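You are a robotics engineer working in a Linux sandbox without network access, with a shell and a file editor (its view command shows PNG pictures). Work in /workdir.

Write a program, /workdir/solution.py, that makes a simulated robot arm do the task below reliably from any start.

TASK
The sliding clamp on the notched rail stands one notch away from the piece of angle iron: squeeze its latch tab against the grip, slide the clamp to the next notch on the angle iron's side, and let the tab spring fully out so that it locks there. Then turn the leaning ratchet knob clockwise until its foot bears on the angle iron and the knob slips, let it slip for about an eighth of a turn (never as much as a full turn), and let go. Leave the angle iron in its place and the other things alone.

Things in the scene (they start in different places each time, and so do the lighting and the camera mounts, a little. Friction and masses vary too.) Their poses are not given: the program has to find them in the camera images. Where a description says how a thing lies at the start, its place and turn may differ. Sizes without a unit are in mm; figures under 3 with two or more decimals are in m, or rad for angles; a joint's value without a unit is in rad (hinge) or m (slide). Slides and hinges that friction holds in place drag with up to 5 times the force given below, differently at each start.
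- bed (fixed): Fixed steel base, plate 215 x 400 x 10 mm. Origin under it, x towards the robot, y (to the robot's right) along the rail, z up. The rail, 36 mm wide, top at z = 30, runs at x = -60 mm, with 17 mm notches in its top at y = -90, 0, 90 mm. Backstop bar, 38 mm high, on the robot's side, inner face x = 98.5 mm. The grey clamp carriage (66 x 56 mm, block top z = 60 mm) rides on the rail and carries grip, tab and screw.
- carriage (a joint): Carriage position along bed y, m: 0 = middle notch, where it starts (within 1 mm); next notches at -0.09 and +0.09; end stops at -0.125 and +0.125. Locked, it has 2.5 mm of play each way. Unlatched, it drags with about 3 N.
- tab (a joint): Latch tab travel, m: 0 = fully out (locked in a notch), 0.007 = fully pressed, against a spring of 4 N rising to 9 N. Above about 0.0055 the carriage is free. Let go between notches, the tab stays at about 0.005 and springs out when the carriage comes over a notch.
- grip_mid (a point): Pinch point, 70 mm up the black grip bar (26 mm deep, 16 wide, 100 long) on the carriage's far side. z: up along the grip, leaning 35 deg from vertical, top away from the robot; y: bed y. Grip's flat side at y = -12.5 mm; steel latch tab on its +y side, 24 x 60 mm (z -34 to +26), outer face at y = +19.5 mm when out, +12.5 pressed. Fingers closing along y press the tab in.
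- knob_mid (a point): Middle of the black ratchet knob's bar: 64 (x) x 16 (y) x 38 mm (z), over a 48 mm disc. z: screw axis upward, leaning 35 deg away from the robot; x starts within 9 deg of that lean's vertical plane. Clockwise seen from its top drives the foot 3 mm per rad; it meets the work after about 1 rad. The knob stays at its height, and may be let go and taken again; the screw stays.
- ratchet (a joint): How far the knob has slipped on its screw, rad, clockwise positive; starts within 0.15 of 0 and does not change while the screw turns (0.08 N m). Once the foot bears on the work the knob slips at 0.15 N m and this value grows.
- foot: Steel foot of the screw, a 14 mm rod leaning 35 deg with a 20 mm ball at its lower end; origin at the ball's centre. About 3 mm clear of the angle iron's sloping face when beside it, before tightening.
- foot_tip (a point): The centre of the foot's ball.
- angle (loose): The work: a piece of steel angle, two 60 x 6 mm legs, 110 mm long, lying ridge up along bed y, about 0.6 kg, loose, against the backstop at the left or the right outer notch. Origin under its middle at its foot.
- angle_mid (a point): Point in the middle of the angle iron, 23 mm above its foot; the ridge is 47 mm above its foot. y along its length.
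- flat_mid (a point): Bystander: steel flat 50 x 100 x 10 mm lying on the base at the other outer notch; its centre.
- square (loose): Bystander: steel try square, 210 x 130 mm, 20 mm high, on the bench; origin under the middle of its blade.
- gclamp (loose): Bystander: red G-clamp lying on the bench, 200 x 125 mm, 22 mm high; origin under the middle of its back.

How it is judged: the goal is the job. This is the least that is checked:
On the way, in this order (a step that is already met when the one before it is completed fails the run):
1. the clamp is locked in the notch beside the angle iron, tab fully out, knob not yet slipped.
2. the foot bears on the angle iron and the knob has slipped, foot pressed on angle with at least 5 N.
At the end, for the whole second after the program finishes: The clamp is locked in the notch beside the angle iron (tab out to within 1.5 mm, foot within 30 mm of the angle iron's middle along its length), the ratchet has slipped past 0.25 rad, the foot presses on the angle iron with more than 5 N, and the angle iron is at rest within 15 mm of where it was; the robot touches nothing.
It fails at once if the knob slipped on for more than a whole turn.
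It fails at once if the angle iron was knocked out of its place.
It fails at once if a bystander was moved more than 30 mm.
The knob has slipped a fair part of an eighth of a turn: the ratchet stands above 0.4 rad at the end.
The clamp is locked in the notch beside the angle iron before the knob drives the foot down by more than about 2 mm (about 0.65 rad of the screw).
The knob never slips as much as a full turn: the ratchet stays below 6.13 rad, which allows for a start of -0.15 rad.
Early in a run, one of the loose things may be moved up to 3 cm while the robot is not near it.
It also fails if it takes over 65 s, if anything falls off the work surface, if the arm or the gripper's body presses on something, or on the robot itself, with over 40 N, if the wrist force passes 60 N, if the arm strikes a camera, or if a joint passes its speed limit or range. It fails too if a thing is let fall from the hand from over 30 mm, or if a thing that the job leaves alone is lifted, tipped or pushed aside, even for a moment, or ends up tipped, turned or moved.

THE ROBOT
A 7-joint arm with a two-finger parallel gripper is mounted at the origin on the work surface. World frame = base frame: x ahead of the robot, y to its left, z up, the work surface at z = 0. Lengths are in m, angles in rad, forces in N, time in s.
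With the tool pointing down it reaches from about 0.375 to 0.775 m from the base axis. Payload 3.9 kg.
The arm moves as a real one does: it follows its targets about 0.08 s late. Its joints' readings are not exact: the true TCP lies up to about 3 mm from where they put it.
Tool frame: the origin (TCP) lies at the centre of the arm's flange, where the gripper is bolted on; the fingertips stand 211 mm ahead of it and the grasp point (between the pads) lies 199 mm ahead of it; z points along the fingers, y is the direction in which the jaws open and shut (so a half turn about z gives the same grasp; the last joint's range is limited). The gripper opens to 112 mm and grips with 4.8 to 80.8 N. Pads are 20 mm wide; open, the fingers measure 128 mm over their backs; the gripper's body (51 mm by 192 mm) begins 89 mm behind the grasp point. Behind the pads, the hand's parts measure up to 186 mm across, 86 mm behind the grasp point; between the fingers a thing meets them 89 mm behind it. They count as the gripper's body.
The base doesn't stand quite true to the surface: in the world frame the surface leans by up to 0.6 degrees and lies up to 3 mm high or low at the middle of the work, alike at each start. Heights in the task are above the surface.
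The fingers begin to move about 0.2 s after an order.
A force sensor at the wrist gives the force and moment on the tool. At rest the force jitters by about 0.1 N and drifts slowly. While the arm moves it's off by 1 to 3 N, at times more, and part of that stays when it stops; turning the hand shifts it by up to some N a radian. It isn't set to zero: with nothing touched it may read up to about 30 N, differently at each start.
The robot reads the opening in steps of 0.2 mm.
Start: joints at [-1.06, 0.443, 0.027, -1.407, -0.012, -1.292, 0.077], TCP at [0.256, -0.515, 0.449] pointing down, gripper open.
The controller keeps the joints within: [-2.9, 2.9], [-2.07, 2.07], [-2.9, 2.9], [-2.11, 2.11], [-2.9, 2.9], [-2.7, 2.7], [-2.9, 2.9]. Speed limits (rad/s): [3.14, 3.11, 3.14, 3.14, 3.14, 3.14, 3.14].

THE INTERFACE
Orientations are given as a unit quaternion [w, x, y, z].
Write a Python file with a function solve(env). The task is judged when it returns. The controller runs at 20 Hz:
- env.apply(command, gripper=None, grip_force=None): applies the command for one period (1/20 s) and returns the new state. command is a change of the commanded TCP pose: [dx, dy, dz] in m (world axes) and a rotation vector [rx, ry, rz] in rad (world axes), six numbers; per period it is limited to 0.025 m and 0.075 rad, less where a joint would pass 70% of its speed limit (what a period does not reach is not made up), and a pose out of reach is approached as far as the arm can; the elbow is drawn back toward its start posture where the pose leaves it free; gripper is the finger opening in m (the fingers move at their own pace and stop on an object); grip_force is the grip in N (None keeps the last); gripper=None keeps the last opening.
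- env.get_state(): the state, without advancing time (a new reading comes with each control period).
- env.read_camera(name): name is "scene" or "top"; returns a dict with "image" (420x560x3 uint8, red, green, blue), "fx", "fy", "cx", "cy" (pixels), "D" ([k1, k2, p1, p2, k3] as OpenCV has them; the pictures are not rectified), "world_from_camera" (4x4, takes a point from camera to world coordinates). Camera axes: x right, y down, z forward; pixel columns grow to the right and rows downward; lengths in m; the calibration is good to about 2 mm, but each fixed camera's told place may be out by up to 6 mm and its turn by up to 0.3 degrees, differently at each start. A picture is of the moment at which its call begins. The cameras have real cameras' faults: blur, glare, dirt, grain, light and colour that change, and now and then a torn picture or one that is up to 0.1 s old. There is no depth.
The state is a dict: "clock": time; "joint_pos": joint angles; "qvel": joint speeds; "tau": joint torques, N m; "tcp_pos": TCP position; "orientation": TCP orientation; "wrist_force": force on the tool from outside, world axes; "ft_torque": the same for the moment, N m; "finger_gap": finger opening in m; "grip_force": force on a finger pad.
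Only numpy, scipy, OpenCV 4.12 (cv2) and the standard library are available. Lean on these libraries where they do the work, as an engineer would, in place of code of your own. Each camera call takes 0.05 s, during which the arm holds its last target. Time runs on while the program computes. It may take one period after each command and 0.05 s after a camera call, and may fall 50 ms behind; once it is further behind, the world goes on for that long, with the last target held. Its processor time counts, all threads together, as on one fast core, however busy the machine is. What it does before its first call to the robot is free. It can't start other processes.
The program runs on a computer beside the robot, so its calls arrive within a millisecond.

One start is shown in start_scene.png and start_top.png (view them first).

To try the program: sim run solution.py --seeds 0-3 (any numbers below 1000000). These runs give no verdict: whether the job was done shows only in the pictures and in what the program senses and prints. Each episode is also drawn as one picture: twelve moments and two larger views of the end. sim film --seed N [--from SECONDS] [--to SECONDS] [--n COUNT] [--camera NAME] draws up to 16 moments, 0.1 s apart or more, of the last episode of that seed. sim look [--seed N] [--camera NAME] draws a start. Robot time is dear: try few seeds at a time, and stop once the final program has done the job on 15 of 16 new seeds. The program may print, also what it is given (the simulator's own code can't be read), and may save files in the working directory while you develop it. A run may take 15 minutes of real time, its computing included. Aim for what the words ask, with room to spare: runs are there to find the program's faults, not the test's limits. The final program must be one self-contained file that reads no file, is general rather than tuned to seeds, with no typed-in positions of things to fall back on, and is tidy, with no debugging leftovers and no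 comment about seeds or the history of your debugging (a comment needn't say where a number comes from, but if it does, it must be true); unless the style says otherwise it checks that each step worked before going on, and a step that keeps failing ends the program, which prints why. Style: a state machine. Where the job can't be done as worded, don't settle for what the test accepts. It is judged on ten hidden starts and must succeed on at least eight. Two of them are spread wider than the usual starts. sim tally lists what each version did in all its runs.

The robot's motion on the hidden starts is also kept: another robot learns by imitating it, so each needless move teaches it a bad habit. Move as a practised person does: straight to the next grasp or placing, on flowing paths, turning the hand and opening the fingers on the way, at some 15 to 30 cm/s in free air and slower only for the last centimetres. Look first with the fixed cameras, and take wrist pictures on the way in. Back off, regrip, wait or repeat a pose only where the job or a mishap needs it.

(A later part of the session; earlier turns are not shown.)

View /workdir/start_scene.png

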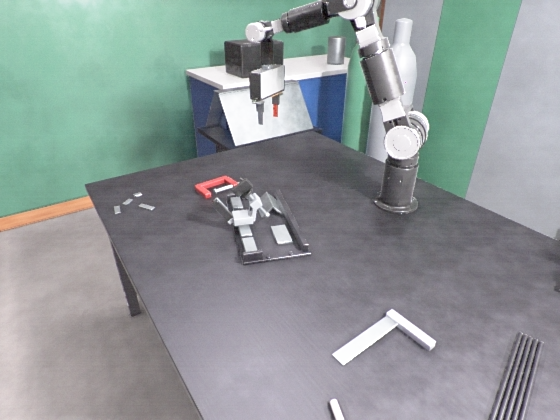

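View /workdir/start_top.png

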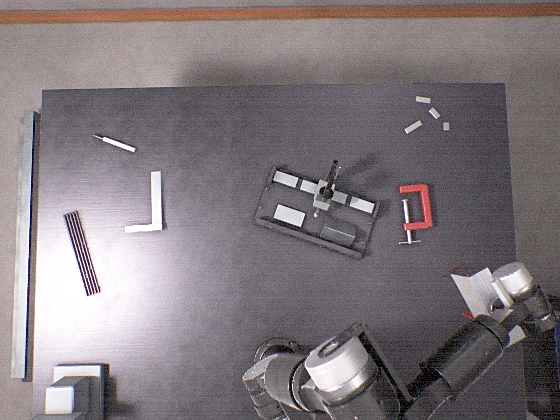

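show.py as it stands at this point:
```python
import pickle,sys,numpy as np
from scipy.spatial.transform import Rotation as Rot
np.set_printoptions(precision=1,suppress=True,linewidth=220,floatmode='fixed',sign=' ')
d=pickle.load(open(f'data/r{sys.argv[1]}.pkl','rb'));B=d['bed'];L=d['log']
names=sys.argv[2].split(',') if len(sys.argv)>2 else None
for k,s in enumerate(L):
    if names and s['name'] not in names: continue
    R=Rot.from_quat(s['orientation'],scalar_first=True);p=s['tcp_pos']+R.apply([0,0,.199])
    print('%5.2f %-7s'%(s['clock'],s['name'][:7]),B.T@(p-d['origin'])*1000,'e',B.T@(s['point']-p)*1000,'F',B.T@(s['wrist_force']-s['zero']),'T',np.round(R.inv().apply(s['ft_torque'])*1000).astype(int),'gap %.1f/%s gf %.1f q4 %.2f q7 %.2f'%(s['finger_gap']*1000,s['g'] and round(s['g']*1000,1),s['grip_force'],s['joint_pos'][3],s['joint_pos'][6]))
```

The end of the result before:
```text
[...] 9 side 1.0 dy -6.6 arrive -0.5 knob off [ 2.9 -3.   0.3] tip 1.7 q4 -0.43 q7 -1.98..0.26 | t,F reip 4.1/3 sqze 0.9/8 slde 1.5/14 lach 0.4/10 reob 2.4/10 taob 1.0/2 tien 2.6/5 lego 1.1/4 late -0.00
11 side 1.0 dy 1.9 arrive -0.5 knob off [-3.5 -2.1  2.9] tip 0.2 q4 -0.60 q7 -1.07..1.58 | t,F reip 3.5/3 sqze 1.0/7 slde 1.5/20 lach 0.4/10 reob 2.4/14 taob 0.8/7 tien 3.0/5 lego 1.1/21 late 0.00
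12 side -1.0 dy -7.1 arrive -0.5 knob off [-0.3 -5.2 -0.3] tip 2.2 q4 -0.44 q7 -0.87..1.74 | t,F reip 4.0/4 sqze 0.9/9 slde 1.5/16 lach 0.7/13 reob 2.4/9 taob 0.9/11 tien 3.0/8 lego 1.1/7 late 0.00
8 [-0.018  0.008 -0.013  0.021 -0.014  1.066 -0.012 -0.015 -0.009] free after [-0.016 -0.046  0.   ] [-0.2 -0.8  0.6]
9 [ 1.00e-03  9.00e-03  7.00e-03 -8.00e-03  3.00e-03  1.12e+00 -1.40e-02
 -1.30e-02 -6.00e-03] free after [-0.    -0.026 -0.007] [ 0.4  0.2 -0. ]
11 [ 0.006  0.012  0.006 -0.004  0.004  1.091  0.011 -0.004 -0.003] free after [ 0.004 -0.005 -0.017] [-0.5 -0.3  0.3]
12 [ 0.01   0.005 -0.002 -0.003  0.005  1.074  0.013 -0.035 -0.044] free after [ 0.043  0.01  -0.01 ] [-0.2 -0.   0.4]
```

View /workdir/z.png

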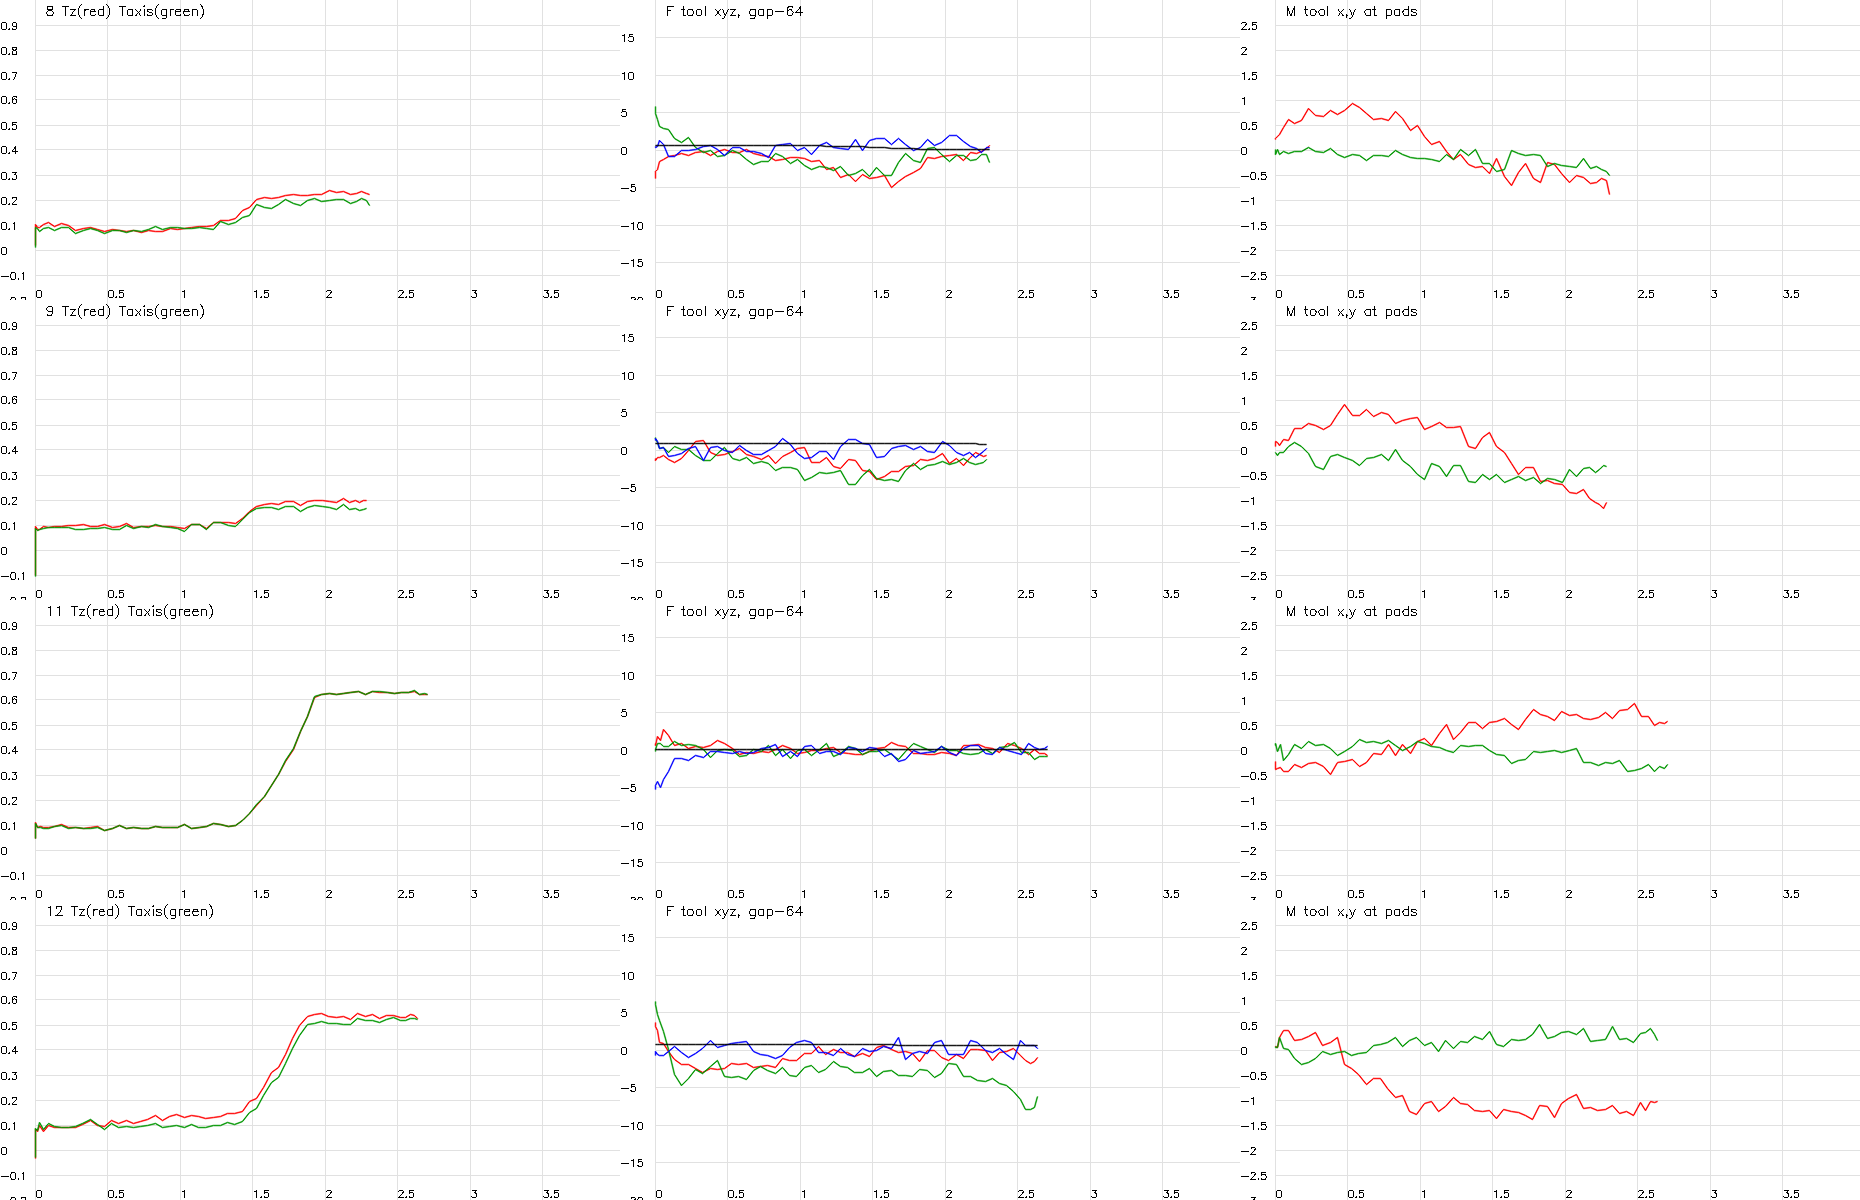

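```bash
cd /workdir; python3 show.py 11 slide,latch,reach_knob | sed -n '1,52p'; python3 show.py 11 tighten,let_go | tail -30 | head -18;  python3 show.py 12 slide,latch,reach_knob | sed -n '26,52p'
```

View /workdir/pics/film_24_11.png

```text
 4.80 slide   [-132.5   -0.3  102.9] e [-0.5  0.3  0.1] F [ 5.1  0.3  0.5] T [  -85 -1195    41] gap 24.5/19.0 gf 29.9 q4 -1.26 q7 0.58
 4.85 slide   [-132.5   -0.2  102.9] e [-0.5  0.3  0.1] F [ 4.4 -0.2  0.3] T [   21 -1064    12] gap 24.5/19.0 gf 29.9 q4 -1.26 q7 0.58
 4.90 slide   [-132.4   -0.2  102.9] e [-0.4  0.7  0.2] F [ 2.7 -2.1 -1.5] T [ 403 -613  -21] gap 24.5/19.0 gf 29.9 q4 -1.26 q7 0.58
 4.95 slide   [-132.4   -0.2  102.9] e [-0.3  1.6  0.2] F [ 0.6 -4.8 -2.7] T [ 994 -192   22] gap 24.5/19.0 gf 29.9 q4 -1.26 q7 0.58
 5.00 slide   [-132.5   -0.2  102.8] e [-0.2  3.5  0.1] F [ 3.1 -5.2 -0.4] T [1093 -774   55] gap 24.5/19.0 gf 29.9 q4 -1.26 q7 0.58
 5.05 slide   [-132.5   -0.1  102.8] e [-0.2  6.3  0.2] F [ 5.1 -7.0 11.7] T [ 1497 -1162   131] gap 24.5/19.0 gf 30.0 q4 -1.26 q7 0.58
 5.10 slide   [-132.5    0.2  102.7] e [-0.1  9.8  0.2] F [ 5.3 -9.2 16.5] T [ 1898 -1096   235] gap 24.6/19.0 gf 30.0 q4 -1.26 q7 0.57
 5.15 slide   [-132.5    2.2  102.7] e [  0.1  12.6   0.5] F [  3.5 -10.8  14.3] T [1963 -653  334] gap 24.6/19.0 gf 30.0 q4 -1.27 q7 0.56
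 5.20 slide   [-132.5    6.4  102.7] e [  0.2  14.0   0.9] F [  1.4 -10.7   9.8] T [1890 -322  390] gap 24.6/19.0 gf 30.1 q4 -1.28 q7 0.56
 5.25 slide   [-132.5   12.3  102.7] e [  0.3  14.2   1.2] F [ 0.4 -9.1  8.5] T [1811 -164  420] gap 24.6/19.0 gf 30.1 q4 -1.29 q7 0.55
 5.30 slide   [-132.5   19.0  102.7] e [  0.3  13.8   1.5] F [ 0.6 -8.3  6.8] T [1742 -134  402] gap 24.6/19.0 gf 30.1 q4 -1.29 q7 0.54
 5.35 slide   [-132.5   25.8  102.7] e [  0.3  13.3   1.7] F [ 0.9 -9.4  5.8] T [1704 -138  397] gap 24.6/19.0 gf 30.0 q4 -1.30 q7 0.53
 5.40 slide   [-132.5   32.5  102.7] e [  0.3  13.0   1.9] F [ 0.4 -8.9  5.4] T [1699 -136  377] gap 24.6/19.0 gf 30.0 q4 -1.31 q7 0.52
 5.45 slide   [-132.5   39.0  102.7] e [  0.3  12.8   2.0] F [ 0.5 -8.8  3.9] T [1705 -112  399] gap 24.6/19.0 gf 30.0 q4 -1.32 q7 0.51
 5.50 slide   [-132.5   45.4  102.7] e [  0.3  12.8   2.2] F [ 0.1 -9.4  3.3] T [1709  -91  379] gap 24.6/19.0 gf 30.0 q4 -1.33 q7 0.50
 5.55 slide   [-132.5   51.8  102.7] e [  0.3  12.7   2.3] F [ 0.7 -9.5  3.2] T [1700  -79  376] gap 24.6/19.0 gf 30.0 q4 -1.34 q7 0.49
 5.60 slide   [-132.5   58.1  102.7] e [  0.3  12.6   2.4] F [ 0.6 -7.9  2.5] T [1670  -82  381] gap 24.6/19.0 gf 30.0 q4 -1.35 q7 0.48
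 5.65 slide   [-132.5   64.1  102.7] e [  0.3  12.1   2.5] F [ 1.0 -8.7  0.7] T [1616  -76  361] gap 24.6/19.0 gf 30.0 q4 -1.35 q7 0.47
 5.70 slide   [-132.5   69.7  102.6] e [  0.4  11.4   2.6] F [ 0.3 -6.0  0.8] T [1546  -88  355] gap 24.5/19.0 gf 30.0 q4 -1.36 q7 0.46
 5.75 slide   [-132.5   74.5  102.6] e [  0.4  10.6   2.6] F [ 0.7 -6.1  1.1] T [1498 -101  341] gap 24.5/19.0 gf 30.0 q4 -1.36 q7 0.46
 5.80 slide   [-132.5   78.3  102.6] e [ 0.4  9.7  2.6] F [ 0.2 -6.2  0.6] T [1456 -125  326] gap 24.5/19.0 gf 30.0 q4 -1.37 q7 0.45
 5.85 slide   [-132.5   81.0  102.6] e [ 0.4  9.0  2.6] F [ 0.3 -6.2  1.1] T [1441 -121  319] gap 24.5/19.0 gf 30.0 q4 -1.37 q7 0.45
 5.90 slide   [-132.5   82.6  102.6] e [ 0.4  8.4  2.7] F [ 0.6 -7.0  1.2] T [1432 -122  316] gap 24.5/19.0 gf 30.0 q4 -1.37 q7 0.44
 5.95 slide   [-132.5   83.3  102.6] e [ 0.4  8.1  2.7] F [ 0.5 -7.1  1.1] T [1447 -108  310] gap 24.5/19.0 gf 30.0 q4 -1.37 q7 0.44
 6.00 slide   [-132.5   83.5  102.6] e [ 0.4  8.0  2.7] F [ 0.7 -7.8  1.8] T [1555 -122  329] gap 24.5/19.0 gf 30.0 q4 -1.37 q7 0.44
 6.05 slide   [-132.5   83.7  102.6] e [ 0.4  9.4  2.8] F [ 0.5 -8.6  1.7] T [1681  -61  359] gap 24.6/19.0 gf 30.0 q4 -1.37 q7 0.44
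 6.10 slide   [-132.5   84.7  102.6] e [  0.5  10.1   2.8] F [ 0.5 -8.0  1.2] T [ 1634    22   378] gap 24.6/19.0 gf 30.0 q4 -1.38 q7 0.44
 6.15 slide   [-132.5   86.3  102.6] e [  0.5  10.1   2.8] F [ 0.0 -8.3  0.9] T [ 1561    51   379] gap 24.6/19.0 gf 30.0 q4 -1.38 q7 0.43
 6.20 slide   [-132.5   88.0  102.6] e [ 0.5  9.7  2.9] F [ 0.4 -7.6  0.2] T [ 1517    40   371] gap 24.5/19.0 gf 30.0 q4 -1.38 q7 0.43
 6.25 slide   [-132.5   89.5  102.6] e [ 0.5  9.1  2.9] F [ 0.0 -7.2 -0.5] T [ 1465    29   357] gap 24.5/19.0 gf 30.0 q4 -1.38 q7 0.43
 6.30 latch   [-132.5   90.4  102.6] e [ 0.5  8.7  2.9] F [ 0.3 -6.6 -0.5] T [ 1413    21   335] gap 24.5/26.9 gf 30.0 q4 -1.38 q7 0.43
 6.35 latch   [-132.5   90.7  102.6] e [ 0.5  7.5  2.9] F [ 0.7 -7.3 -0.8] T [1513  -89  319] gap 24.5/28.9 gf 30.0 q4 -1.38 q7 0.43
 6.40 latch   [-132.5   90.7  102.6] e [ 0.5  5.3  2.9] F [ 0.3 -7.4 -0.8] T [ 1473    20   306] gap 24.5/30.8 gf 30.0 q4 -1.38 q7 0.43
 6.45 latch   [-132.4   90.7  102.6] e [ 0.5  3.5  2.9] F [-0.1 -5.9 -0.9] T [ 1162   130   263] gap 24.5/30.8 gf 30.0 q4 -1.38 q7 0.43
 6.50 latch   [-132.4   91.4  102.6] e [ 0.5  2.5  2.9] F [ 2.8 -2.2 -2.3] T [ 548 -429  155] gap 26.1/30.8 gf 10.1 q4 -1.38 q7 0.43
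 6.55 latch   [-132.4   92.3  102.6] e [ 0.5  2.3  2.9] F [ 3.5 -1.9 -4.7] T [ 389 -620  125] gap 27.9/30.8 gf 8.3 q4 -1.38 q7 0.43
 6.60 latch   [-132.4   93.2  102.7] e [ 0.4  1.8  2.8] F [ 2.8  0.4 -7.3] T [-102 -493  114] gap 29.9/30.8 gf 5.8 q4 -1.38 q7 0.43
 6.65 latch   [-132.4   93.6  102.7] e [ 0.4  1.4  2.8] F [ 3.5 -1.8 -8.8] T [ 416 -646  119] gap 30.5/30.8 gf 6.5 q4 -1.38 q7 0.43
 6.70 reach_k [-132.4   93.7  102.7] e [ 0.4  1.3  2.8] F [ 3.2 -2.1 -9.6] T [ 514 -602  118] gap 30.8/94.0 gf 6.5 q4 -1.38 q7 0.43
 6.75 reach_k [-132.4   93.8  102.7] e [ 0.4  1.2  2.8] F [  2.3  -2.1 -11.9] T [ 517 -362  120] gap 31.0/94.0 gf 6.5 q4 -1.38 q7 0.43
 6.80 reach_k [-132.5   93.8  103.1] e [ 0.5  1.2  2.4] F [  2.2  -2.5 -12.9] T [ 623 -455   48] gap 31.0/94.0 gf 6.7 q4 -1.38 q7 0.43
 6.85 reach_k [-132.5   93.8  103.6] e [ 0.5  1.2  2.0] F [  1.4  -3.7 -13.2] T [ 806 -241   48] gap 31.0/94.0 gf 7.1 q4 -1.38 q7 0.43
 6.90 reach_k [-132.5   94.7  104.7] e [-0.1  0.3  1.6] F [-1.5  0.3  0.9] T [-41  50 -27] gap 33.7/94.0 gf 0.0 q4 -1.38 q7 0.43
 6.95 reach_k [-132.2   95.4  106.3] e [-1.6 -0.5  1.7] F [-0.0  0.8 -0.6] T [-112  -78  -22] gap 38.7/94.0 gf 0.0 q4 -1.38 q7 0.43
 7.00 reach_k [-133.3   95.1  109.4] e [-2.6 -0.2  1.7] F [ 1.1 -0.5 -0.6] T [  12 -114  -25] gap 44.5/94.0 gf 0.0 q4 -1.37 q7 0.43
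 7.05 reach_k [-136.2   95.5  114.0] e [-2.7 -0.5  1.4] F [ 0.9 -0.5 -1.0] T [ 19 -99 -27] gap 50.6/94.0 gf 0.0 q4 -1.36 q7 0.42
 7.10 reach_k [-140.3   96.4  120.2] e [-2.4 -1.4  0.6] F [ 0.8  1.0 -0.2] T [-27 -69 -13] gap 56.8/94.0 gf 0.0 q4 -1.34 q7 0.41
 7.15 reach_k [-144.8   96.6  127.5] e [-2.1 -1.7 -0.7] F [ 0.6 -0.3  0.1] T [-28 -53 -19] gap 63.0/94.0 gf 0.0 q4 -1.32 q7 0.40
 7.20 reach_k [-149.4   96.6  135.7] e [-1.4 -1.6 -2.7] F [-0.6 -0.1  0.7] T [-15 -33 -26] gap 69.3/94.0 gf 0.0 q4 -1.29 q7 0.37
 7.25 reach_k [-153.7   96.6  143.3] e [-0.4 -1.7 -4.6] F [-0.7 -1.4  1.1] T [ -8  -5 -30] gap 75.5/94.0 gf 0.0 q4 -1.27 q7 0.34
 7.30 reach_k [-156.8   96.8  149.5] e [ 0.6 -1.9 -5.7] F [-1.0  1.2  0.3] T [-52  35 -36] gap 81.8/94.0 gf 0.0 q4 -1.24 q7 0.30
 7.35 reach_k [-158.3   96.7  154.3] e [ 1.4 -1.9 -6.4] F [-0.1  0.1 -1.4] T [-70  36 -36] gap 88.0/94.0 gf 0.0 q4 -1.22 q7 0.25
12.45 tighten [-59.5  88.0 162.0] e [ 0.4  1.1 -0.4] F [ 0.5 -0.0 -0.0] T [1150   39 -577] gap 64.0/59.0 gf 25.0 q4 -0.82 q7 1.15
12.50 tighten [-59.5  88.0 162.0] e [ 0.4  1.1 -0.3] F [-0.2  0.9 -0.1] T [1160   -1 -571] gap 64.0/59.0 gf 25.0 q4 -0.82 q7 1.20
12.55 tighten [-59.5  87.9 162.0] e [ 0.5  1.1 -0.3] F [ 0.2  1.0  0.5] T [1197  -52 -566] gap 64.0/59.0 gf 25.0 q4 -0.82 q7 1.25
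12.60 tighten [-59.5  87.9 162.0] e [ 0.5  1.2 -0.3] F [-0.6 -0.0  0.3] T [1217 -115 -566] gap 64.0/59.0 gf 25.0 q4 -0.82 q7 1.29
12.65 tighten [-59.6  87.9 162.0] e [ 0.5  1.2 -0.3] F [ 0.5 -0.7 -0.7] T [1247 -198 -566] gap 64.0/59.0 gf 25.0 q4 -0.82 q7 1.34
12.70 tighten [-59.6  87.9 162.0] e [ 0.5  1.2 -0.3] F [-0.7 -0.7 -1.0] T [1261 -251 -570] gap 64.0/59.0 gf 25.0 q4 -0.82 q7 1.38
12.75 tighten [-59.6  87.9 162.0] e [ 0.5  1.2 -0.3] F [-0.4 -0.9 -0.3] T [1245 -282 -554] gap 64.0/59.0 gf 25.0 q4 -0.81 q7 1.42
12.80 tighten [-59.6  87.9 162.0] e [ 0.5  1.2 -0.3] F [-0.3 -0.8 -0.6] T [1244 -316 -555] gap 64.0/59.0 gf 25.0 q4 -0.81 q7 1.45
12.85 tighten [-59.6  87.9 162.0] e [ 0.5  1.1 -0.3] F [-0.2 -1.1 -0.6] T [1283 -318 -554] gap 64.0/59.0 gf 25.0 q4 -0.81 q7 1.47
12.90 let_go  [-59.6  87.9 161.9] e [ 0.5  1.1 -0.4] F [-0.5  0.1 -0.4] T [1290 -218 -555] gap 64.0/92.0 gf 25.0 q4 -0.81 q7 1.49
12.95 let_go  [-59.6  87.8 161.9] e [ 0.4  1.2 -0.3] F [-2.7  3.4  3.6] T [ 774  419 -565] gap 64.0/92.0 gf 25.0 q4 -0.81 q7 1.50
13.00 let_go  [-59.6  87.7 161.8] e [ 0.4  1.3 -0.2] F [-6.3  3.8 11.5] T [ 604  382 -557] gap 64.0/92.0 gf 25.0 q4 -0.81 q7 1.50
13.05 let_go  [-59.5  87.7 161.6] e [ 0.4  1.3 -0.0] F [-9.6  3.8 18.6] T [ 271  298 -478] gap 64.0/92.0 gf 25.0 q4 -0.81 q7 1.51
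13.10 let_go  [-59.0  87.3 161.0] e [-0.2  1.7  0.6] F [-0.0  1.4  0.9] T [ 577  138   56] gap 66.7/92.0 gf 0.0 q4 -0.82 q7 1.51
13.15 let_go  [-58.4  86.5 160.4] e [-0.7  2.5  1.2] F [ 0.5  0.5  0.0] T [ 576   72   48] gap 71.7/92.0 gf 0.0 q4 -0.82 q7 1.52
13.20 let_go  [-58.0  86.6 159.8] e [-1.2  2.4  1.9] F [ 0.5  0.7 -0.3] T [ 564   93   50] gap 77.5/92.0 gf 0.0 q4 -0.82 q7 1.52
13.25 let_go  [-58.1  86.9 159.8] e [-1.4  2.1  2.4] F [ 1.4  1.0  0.2] T [ 548  102   55] gap 83.7/92.0 gf 0.0 q4 -0.82 q7 1.52
13.30 let_go  [-58.7  87.4 160.1] e [-1.7  1.6  3.2] F [ 0.1  0.8  0.1] T [ 603  105   46] gap 88.8/92.0 gf 0.0 q4 -0.82 q7 1.52
 6.45 slide   [-131.7  -85.9  102.6] e [ 1.7 -6.9  0.2] F [ 0.3 13.1 -3.0] T [-3604  -413  -434] gap 24.3/19.0 gf 29.9 q4 -1.09 q7 0.64
 6.50 slide   [-131.7  -87.0  102.6] e [ 1.7 -7.0  0.2] F [ 1.2 13.2 -1.7] T [-3562  -440  -459] gap 24.3/19.0 gf 29.9 q4 -1.09 q7 0.64
 6.55 slide   [-131.7  -88.3  102.6] e [ 1.7 -6.8  0.1] F [ 2.1 12.9 -1.0] T [-3511  -462  -435] gap 24.3/19.0 gf 29.9 q4 -1.09 q7 0.64
 6.60 slide   [-131.7  -89.5  102.6] e [ 1.8 -6.3  0.0] F [ 1.0 12.4 -0.7] T [-3487  -456  -391] gap 24.3/19.0 gf 29.9 q4 -1.08 q7 0.64
 6.65 latch   [-131.7  -90.5  102.6] e [ 1.8 -5.7  0.0] F [  0.4  12.4   0.6] T [-3409  -353  -362] gap 24.3/26.9 gf 29.9 q4 -1.08 q7 0.64
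 6.70 latch   [-131.7  -90.8  102.6] e [ 1.8 -4.7  0.0] F [-1.3 10.9 -1.3] T [-3158    69  -313] gap 24.3/28.9 gf 29.9 q4 -1.08 q7 0.64
 6.75 latch   [-131.7  -90.8  102.6] e [ 1.8 -2.9  0.0] F [ 0.4  6.5 -1.6] T [-2172  -355  -328] gap 24.5/30.8 gf 29.9 q4 -1.08 q7 0.64
 6.80 latch   [-131.7  -90.8  102.6] e [ 1.8 -0.7  0.1] F [ 0.3  5.5  5.0] T [-2034  -327  -272] gap 24.5/30.8 gf 29.9 q4 -1.08 q7 0.64
 6.85 latch   [-131.8  -90.1  102.2] e [ 1.9  0.5  0.5] F [  1.1   5.4  11.3] T [-2083  -255  -240] gap 26.0/30.8 gf 6.2 q4 -1.08 q7 0.64
 6.90 latch   [-131.8  -89.2  101.6] e [ 1.9  0.8  1.1] F [-0.1  6.2  8.4] T [-2329    93  -263] gap 27.9/30.8 gf 4.4 q4 -1.09 q7 0.64
 6.95 latch   [-131.7  -88.3  101.0] e [ 1.8  0.7  1.6] F [-1.5  6.3  5.8] T [-2405   222  -288] gap 29.7/30.8 gf 3.2 q4 -1.09 q7 0.63
 7.00 latch   [-131.6  -88.0  100.7] e [ 1.7  0.6  2.0] F [-1.4  5.7  5.4] T [-2283   221  -284] gap 30.5/30.8 gf 2.9 q4 -1.09 q7 0.63
 7.05 latch   [-131.6  -87.9  100.5] e [ 1.7  0.7  2.1] F [-1.6  5.3  5.0] T [-2209   202  -277] gap 30.8/30.8 gf 2.9 q4 -1.09 q7 0.63
 7.10 latch   [-131.6  -87.7  100.4] e [ 1.6  0.8  2.2] F [-1.1  5.0  5.8] T [-2068   174  -272] gap 30.8/30.8 gf 3.1 q4 -1.09 q7 0.63
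 7.15 latch   [-131.6  -87.7  100.3] e [ 1.6  1.0  2.3] F [-0.9  4.9  5.8] T [-1969   126  -269] gap 30.8/30.8 gf 3.2 q4 -1.09 q7 0.63
 7.20 latch   [-131.6  -87.7  100.3] e [ 1.6  1.1  2.3] F [-0.5  4.3  6.4] T [-1835    88  -265] gap 30.8/30.8 gf 3.5 q4 -1.09 q7 0.63
 7.25 latch   [-131.6  -87.6  100.2] e [ 1.6  1.3  2.4] F [-0.4  3.8  6.9] T [-1694    44  -275] gap 31.0/30.8 gf 3.7 q4 -1.09 q7 0.63
 7.30 latch   [-131.6  -87.6  100.2] e [ 1.7  1.5  2.4] F [-0.0  3.3  7.1] T [-1567     1  -273] gap 31.0/30.8 gf 4.0 q4 -1.09 q7 0.63
 7.35 reach_k [-131.6  -87.6  100.2] e [ 1.7  1.6  2.5] F [ 0.2  2.7  7.7] T [-1443   -64  -275] gap 31.0/94.0 gf 4.2 q4 -1.09 q7 0.63
 7.40 reach_k [-131.6  -87.6  100.2] e [ 1.7  1.6  2.5] F [ 0.4  2.2  8.2] T [-1333  -120  -273] gap 31.0/94.0 gf 4.5 q4 -1.09 q7 0.63
 7.45 reach_k [-131.6  -87.6  100.2] e [ 1.7  1.6  2.5] F [ 0.3  1.9  8.3] T [-1200  -119  -272] gap 31.0/94.0 gf 4.7 q4 -1.09 q7 0.63
 7.50 reach_k [-131.6  -87.6  100.1] e [ 1.6  1.5  2.6] F [ 0.1  1.1  8.0] T [-1041   -43  -271] gap 31.0/94.0 gf 5.1 q4 -1.09 q7 0.63
 7.55 reach_k [-131.7  -87.3  100.0] e [ 1.2  1.2  3.4] F [-2.3  0.3  0.3] T [-922  173 -290] gap 33.7/94.0 gf 0.0 q4 -1.09 q7 0.63
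 7.60 reach_k [-131.6  -87.6  100.2] e [-0.1  1.6  4.9] F [-0.3  0.5 -0.6] T [-932   19 -293] gap 38.7/94.0 gf 0.0 q4 -1.09 q7 0.63
 7.65 reach_k [-132.2  -87.7  102.7] e [-1.6  1.6  5.4] F [ 1.2  0.3 -0.9] T [-893  -41 -303] gap 44.4/94.0 gf 0.0 q4 -1.08 q7 0.62
 7.70 reach_k [-134.3  -87.6  107.9] e [-2.6  1.6  4.7] F [ 0.1 -0.2 -0.2] T [-918  -22 -294] gap 50.6/94.0 gf 0.0 q4 -1.07 q7 0.62
 7.75 reach_k [-137.9  -88.0  115.0] e [-2.7  2.0  2.9] F [ 0.6 -0.1  0.1] T [-936  -12 -290] gap 56.8/94.0 gf 0.0 q4 -1.05 q7 0.61
```

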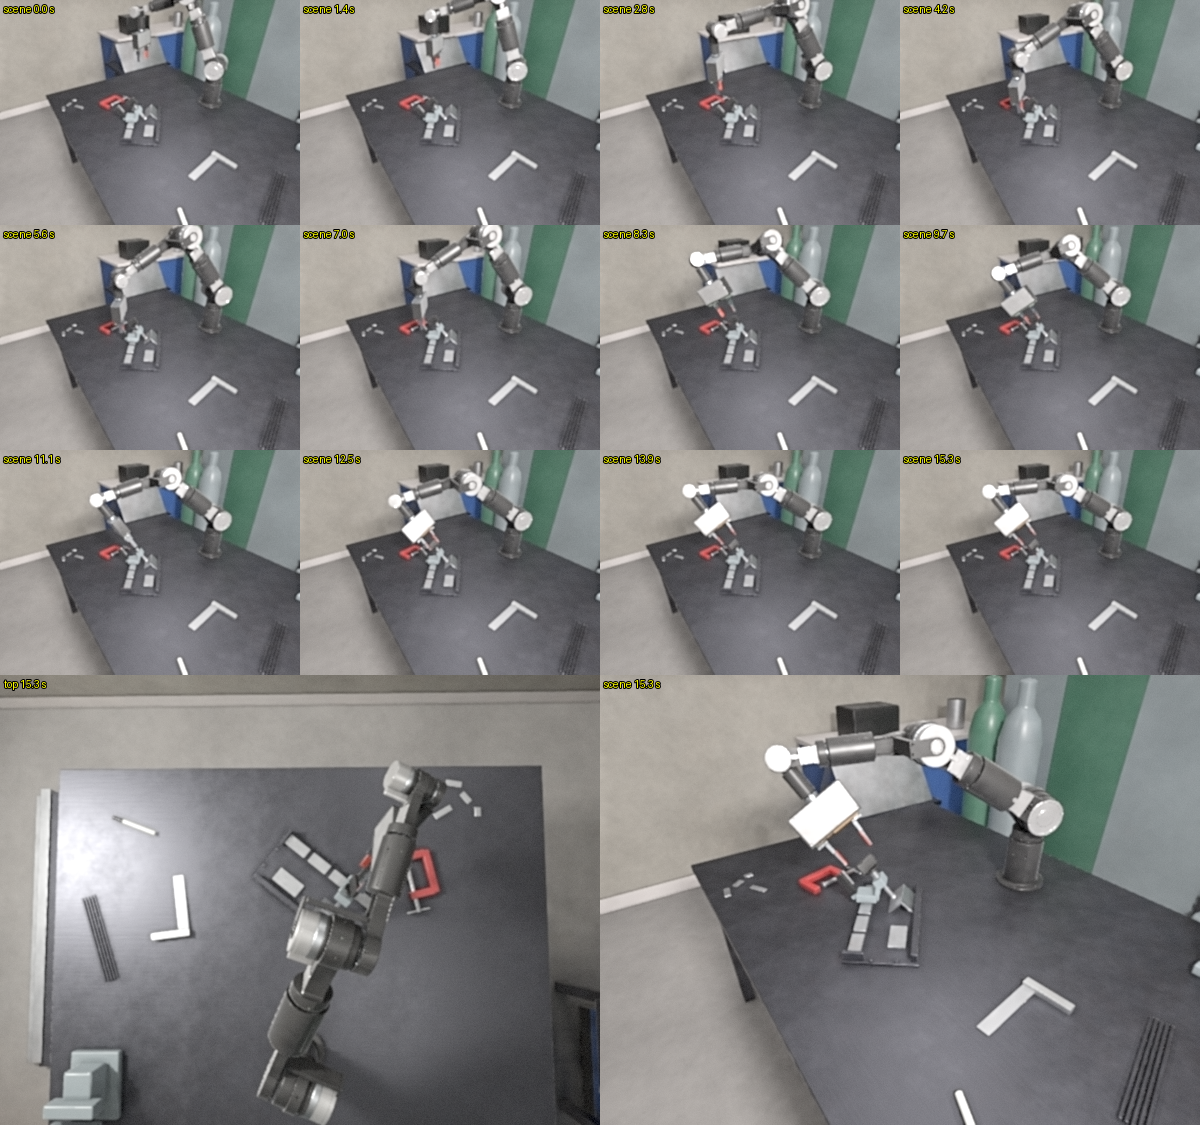

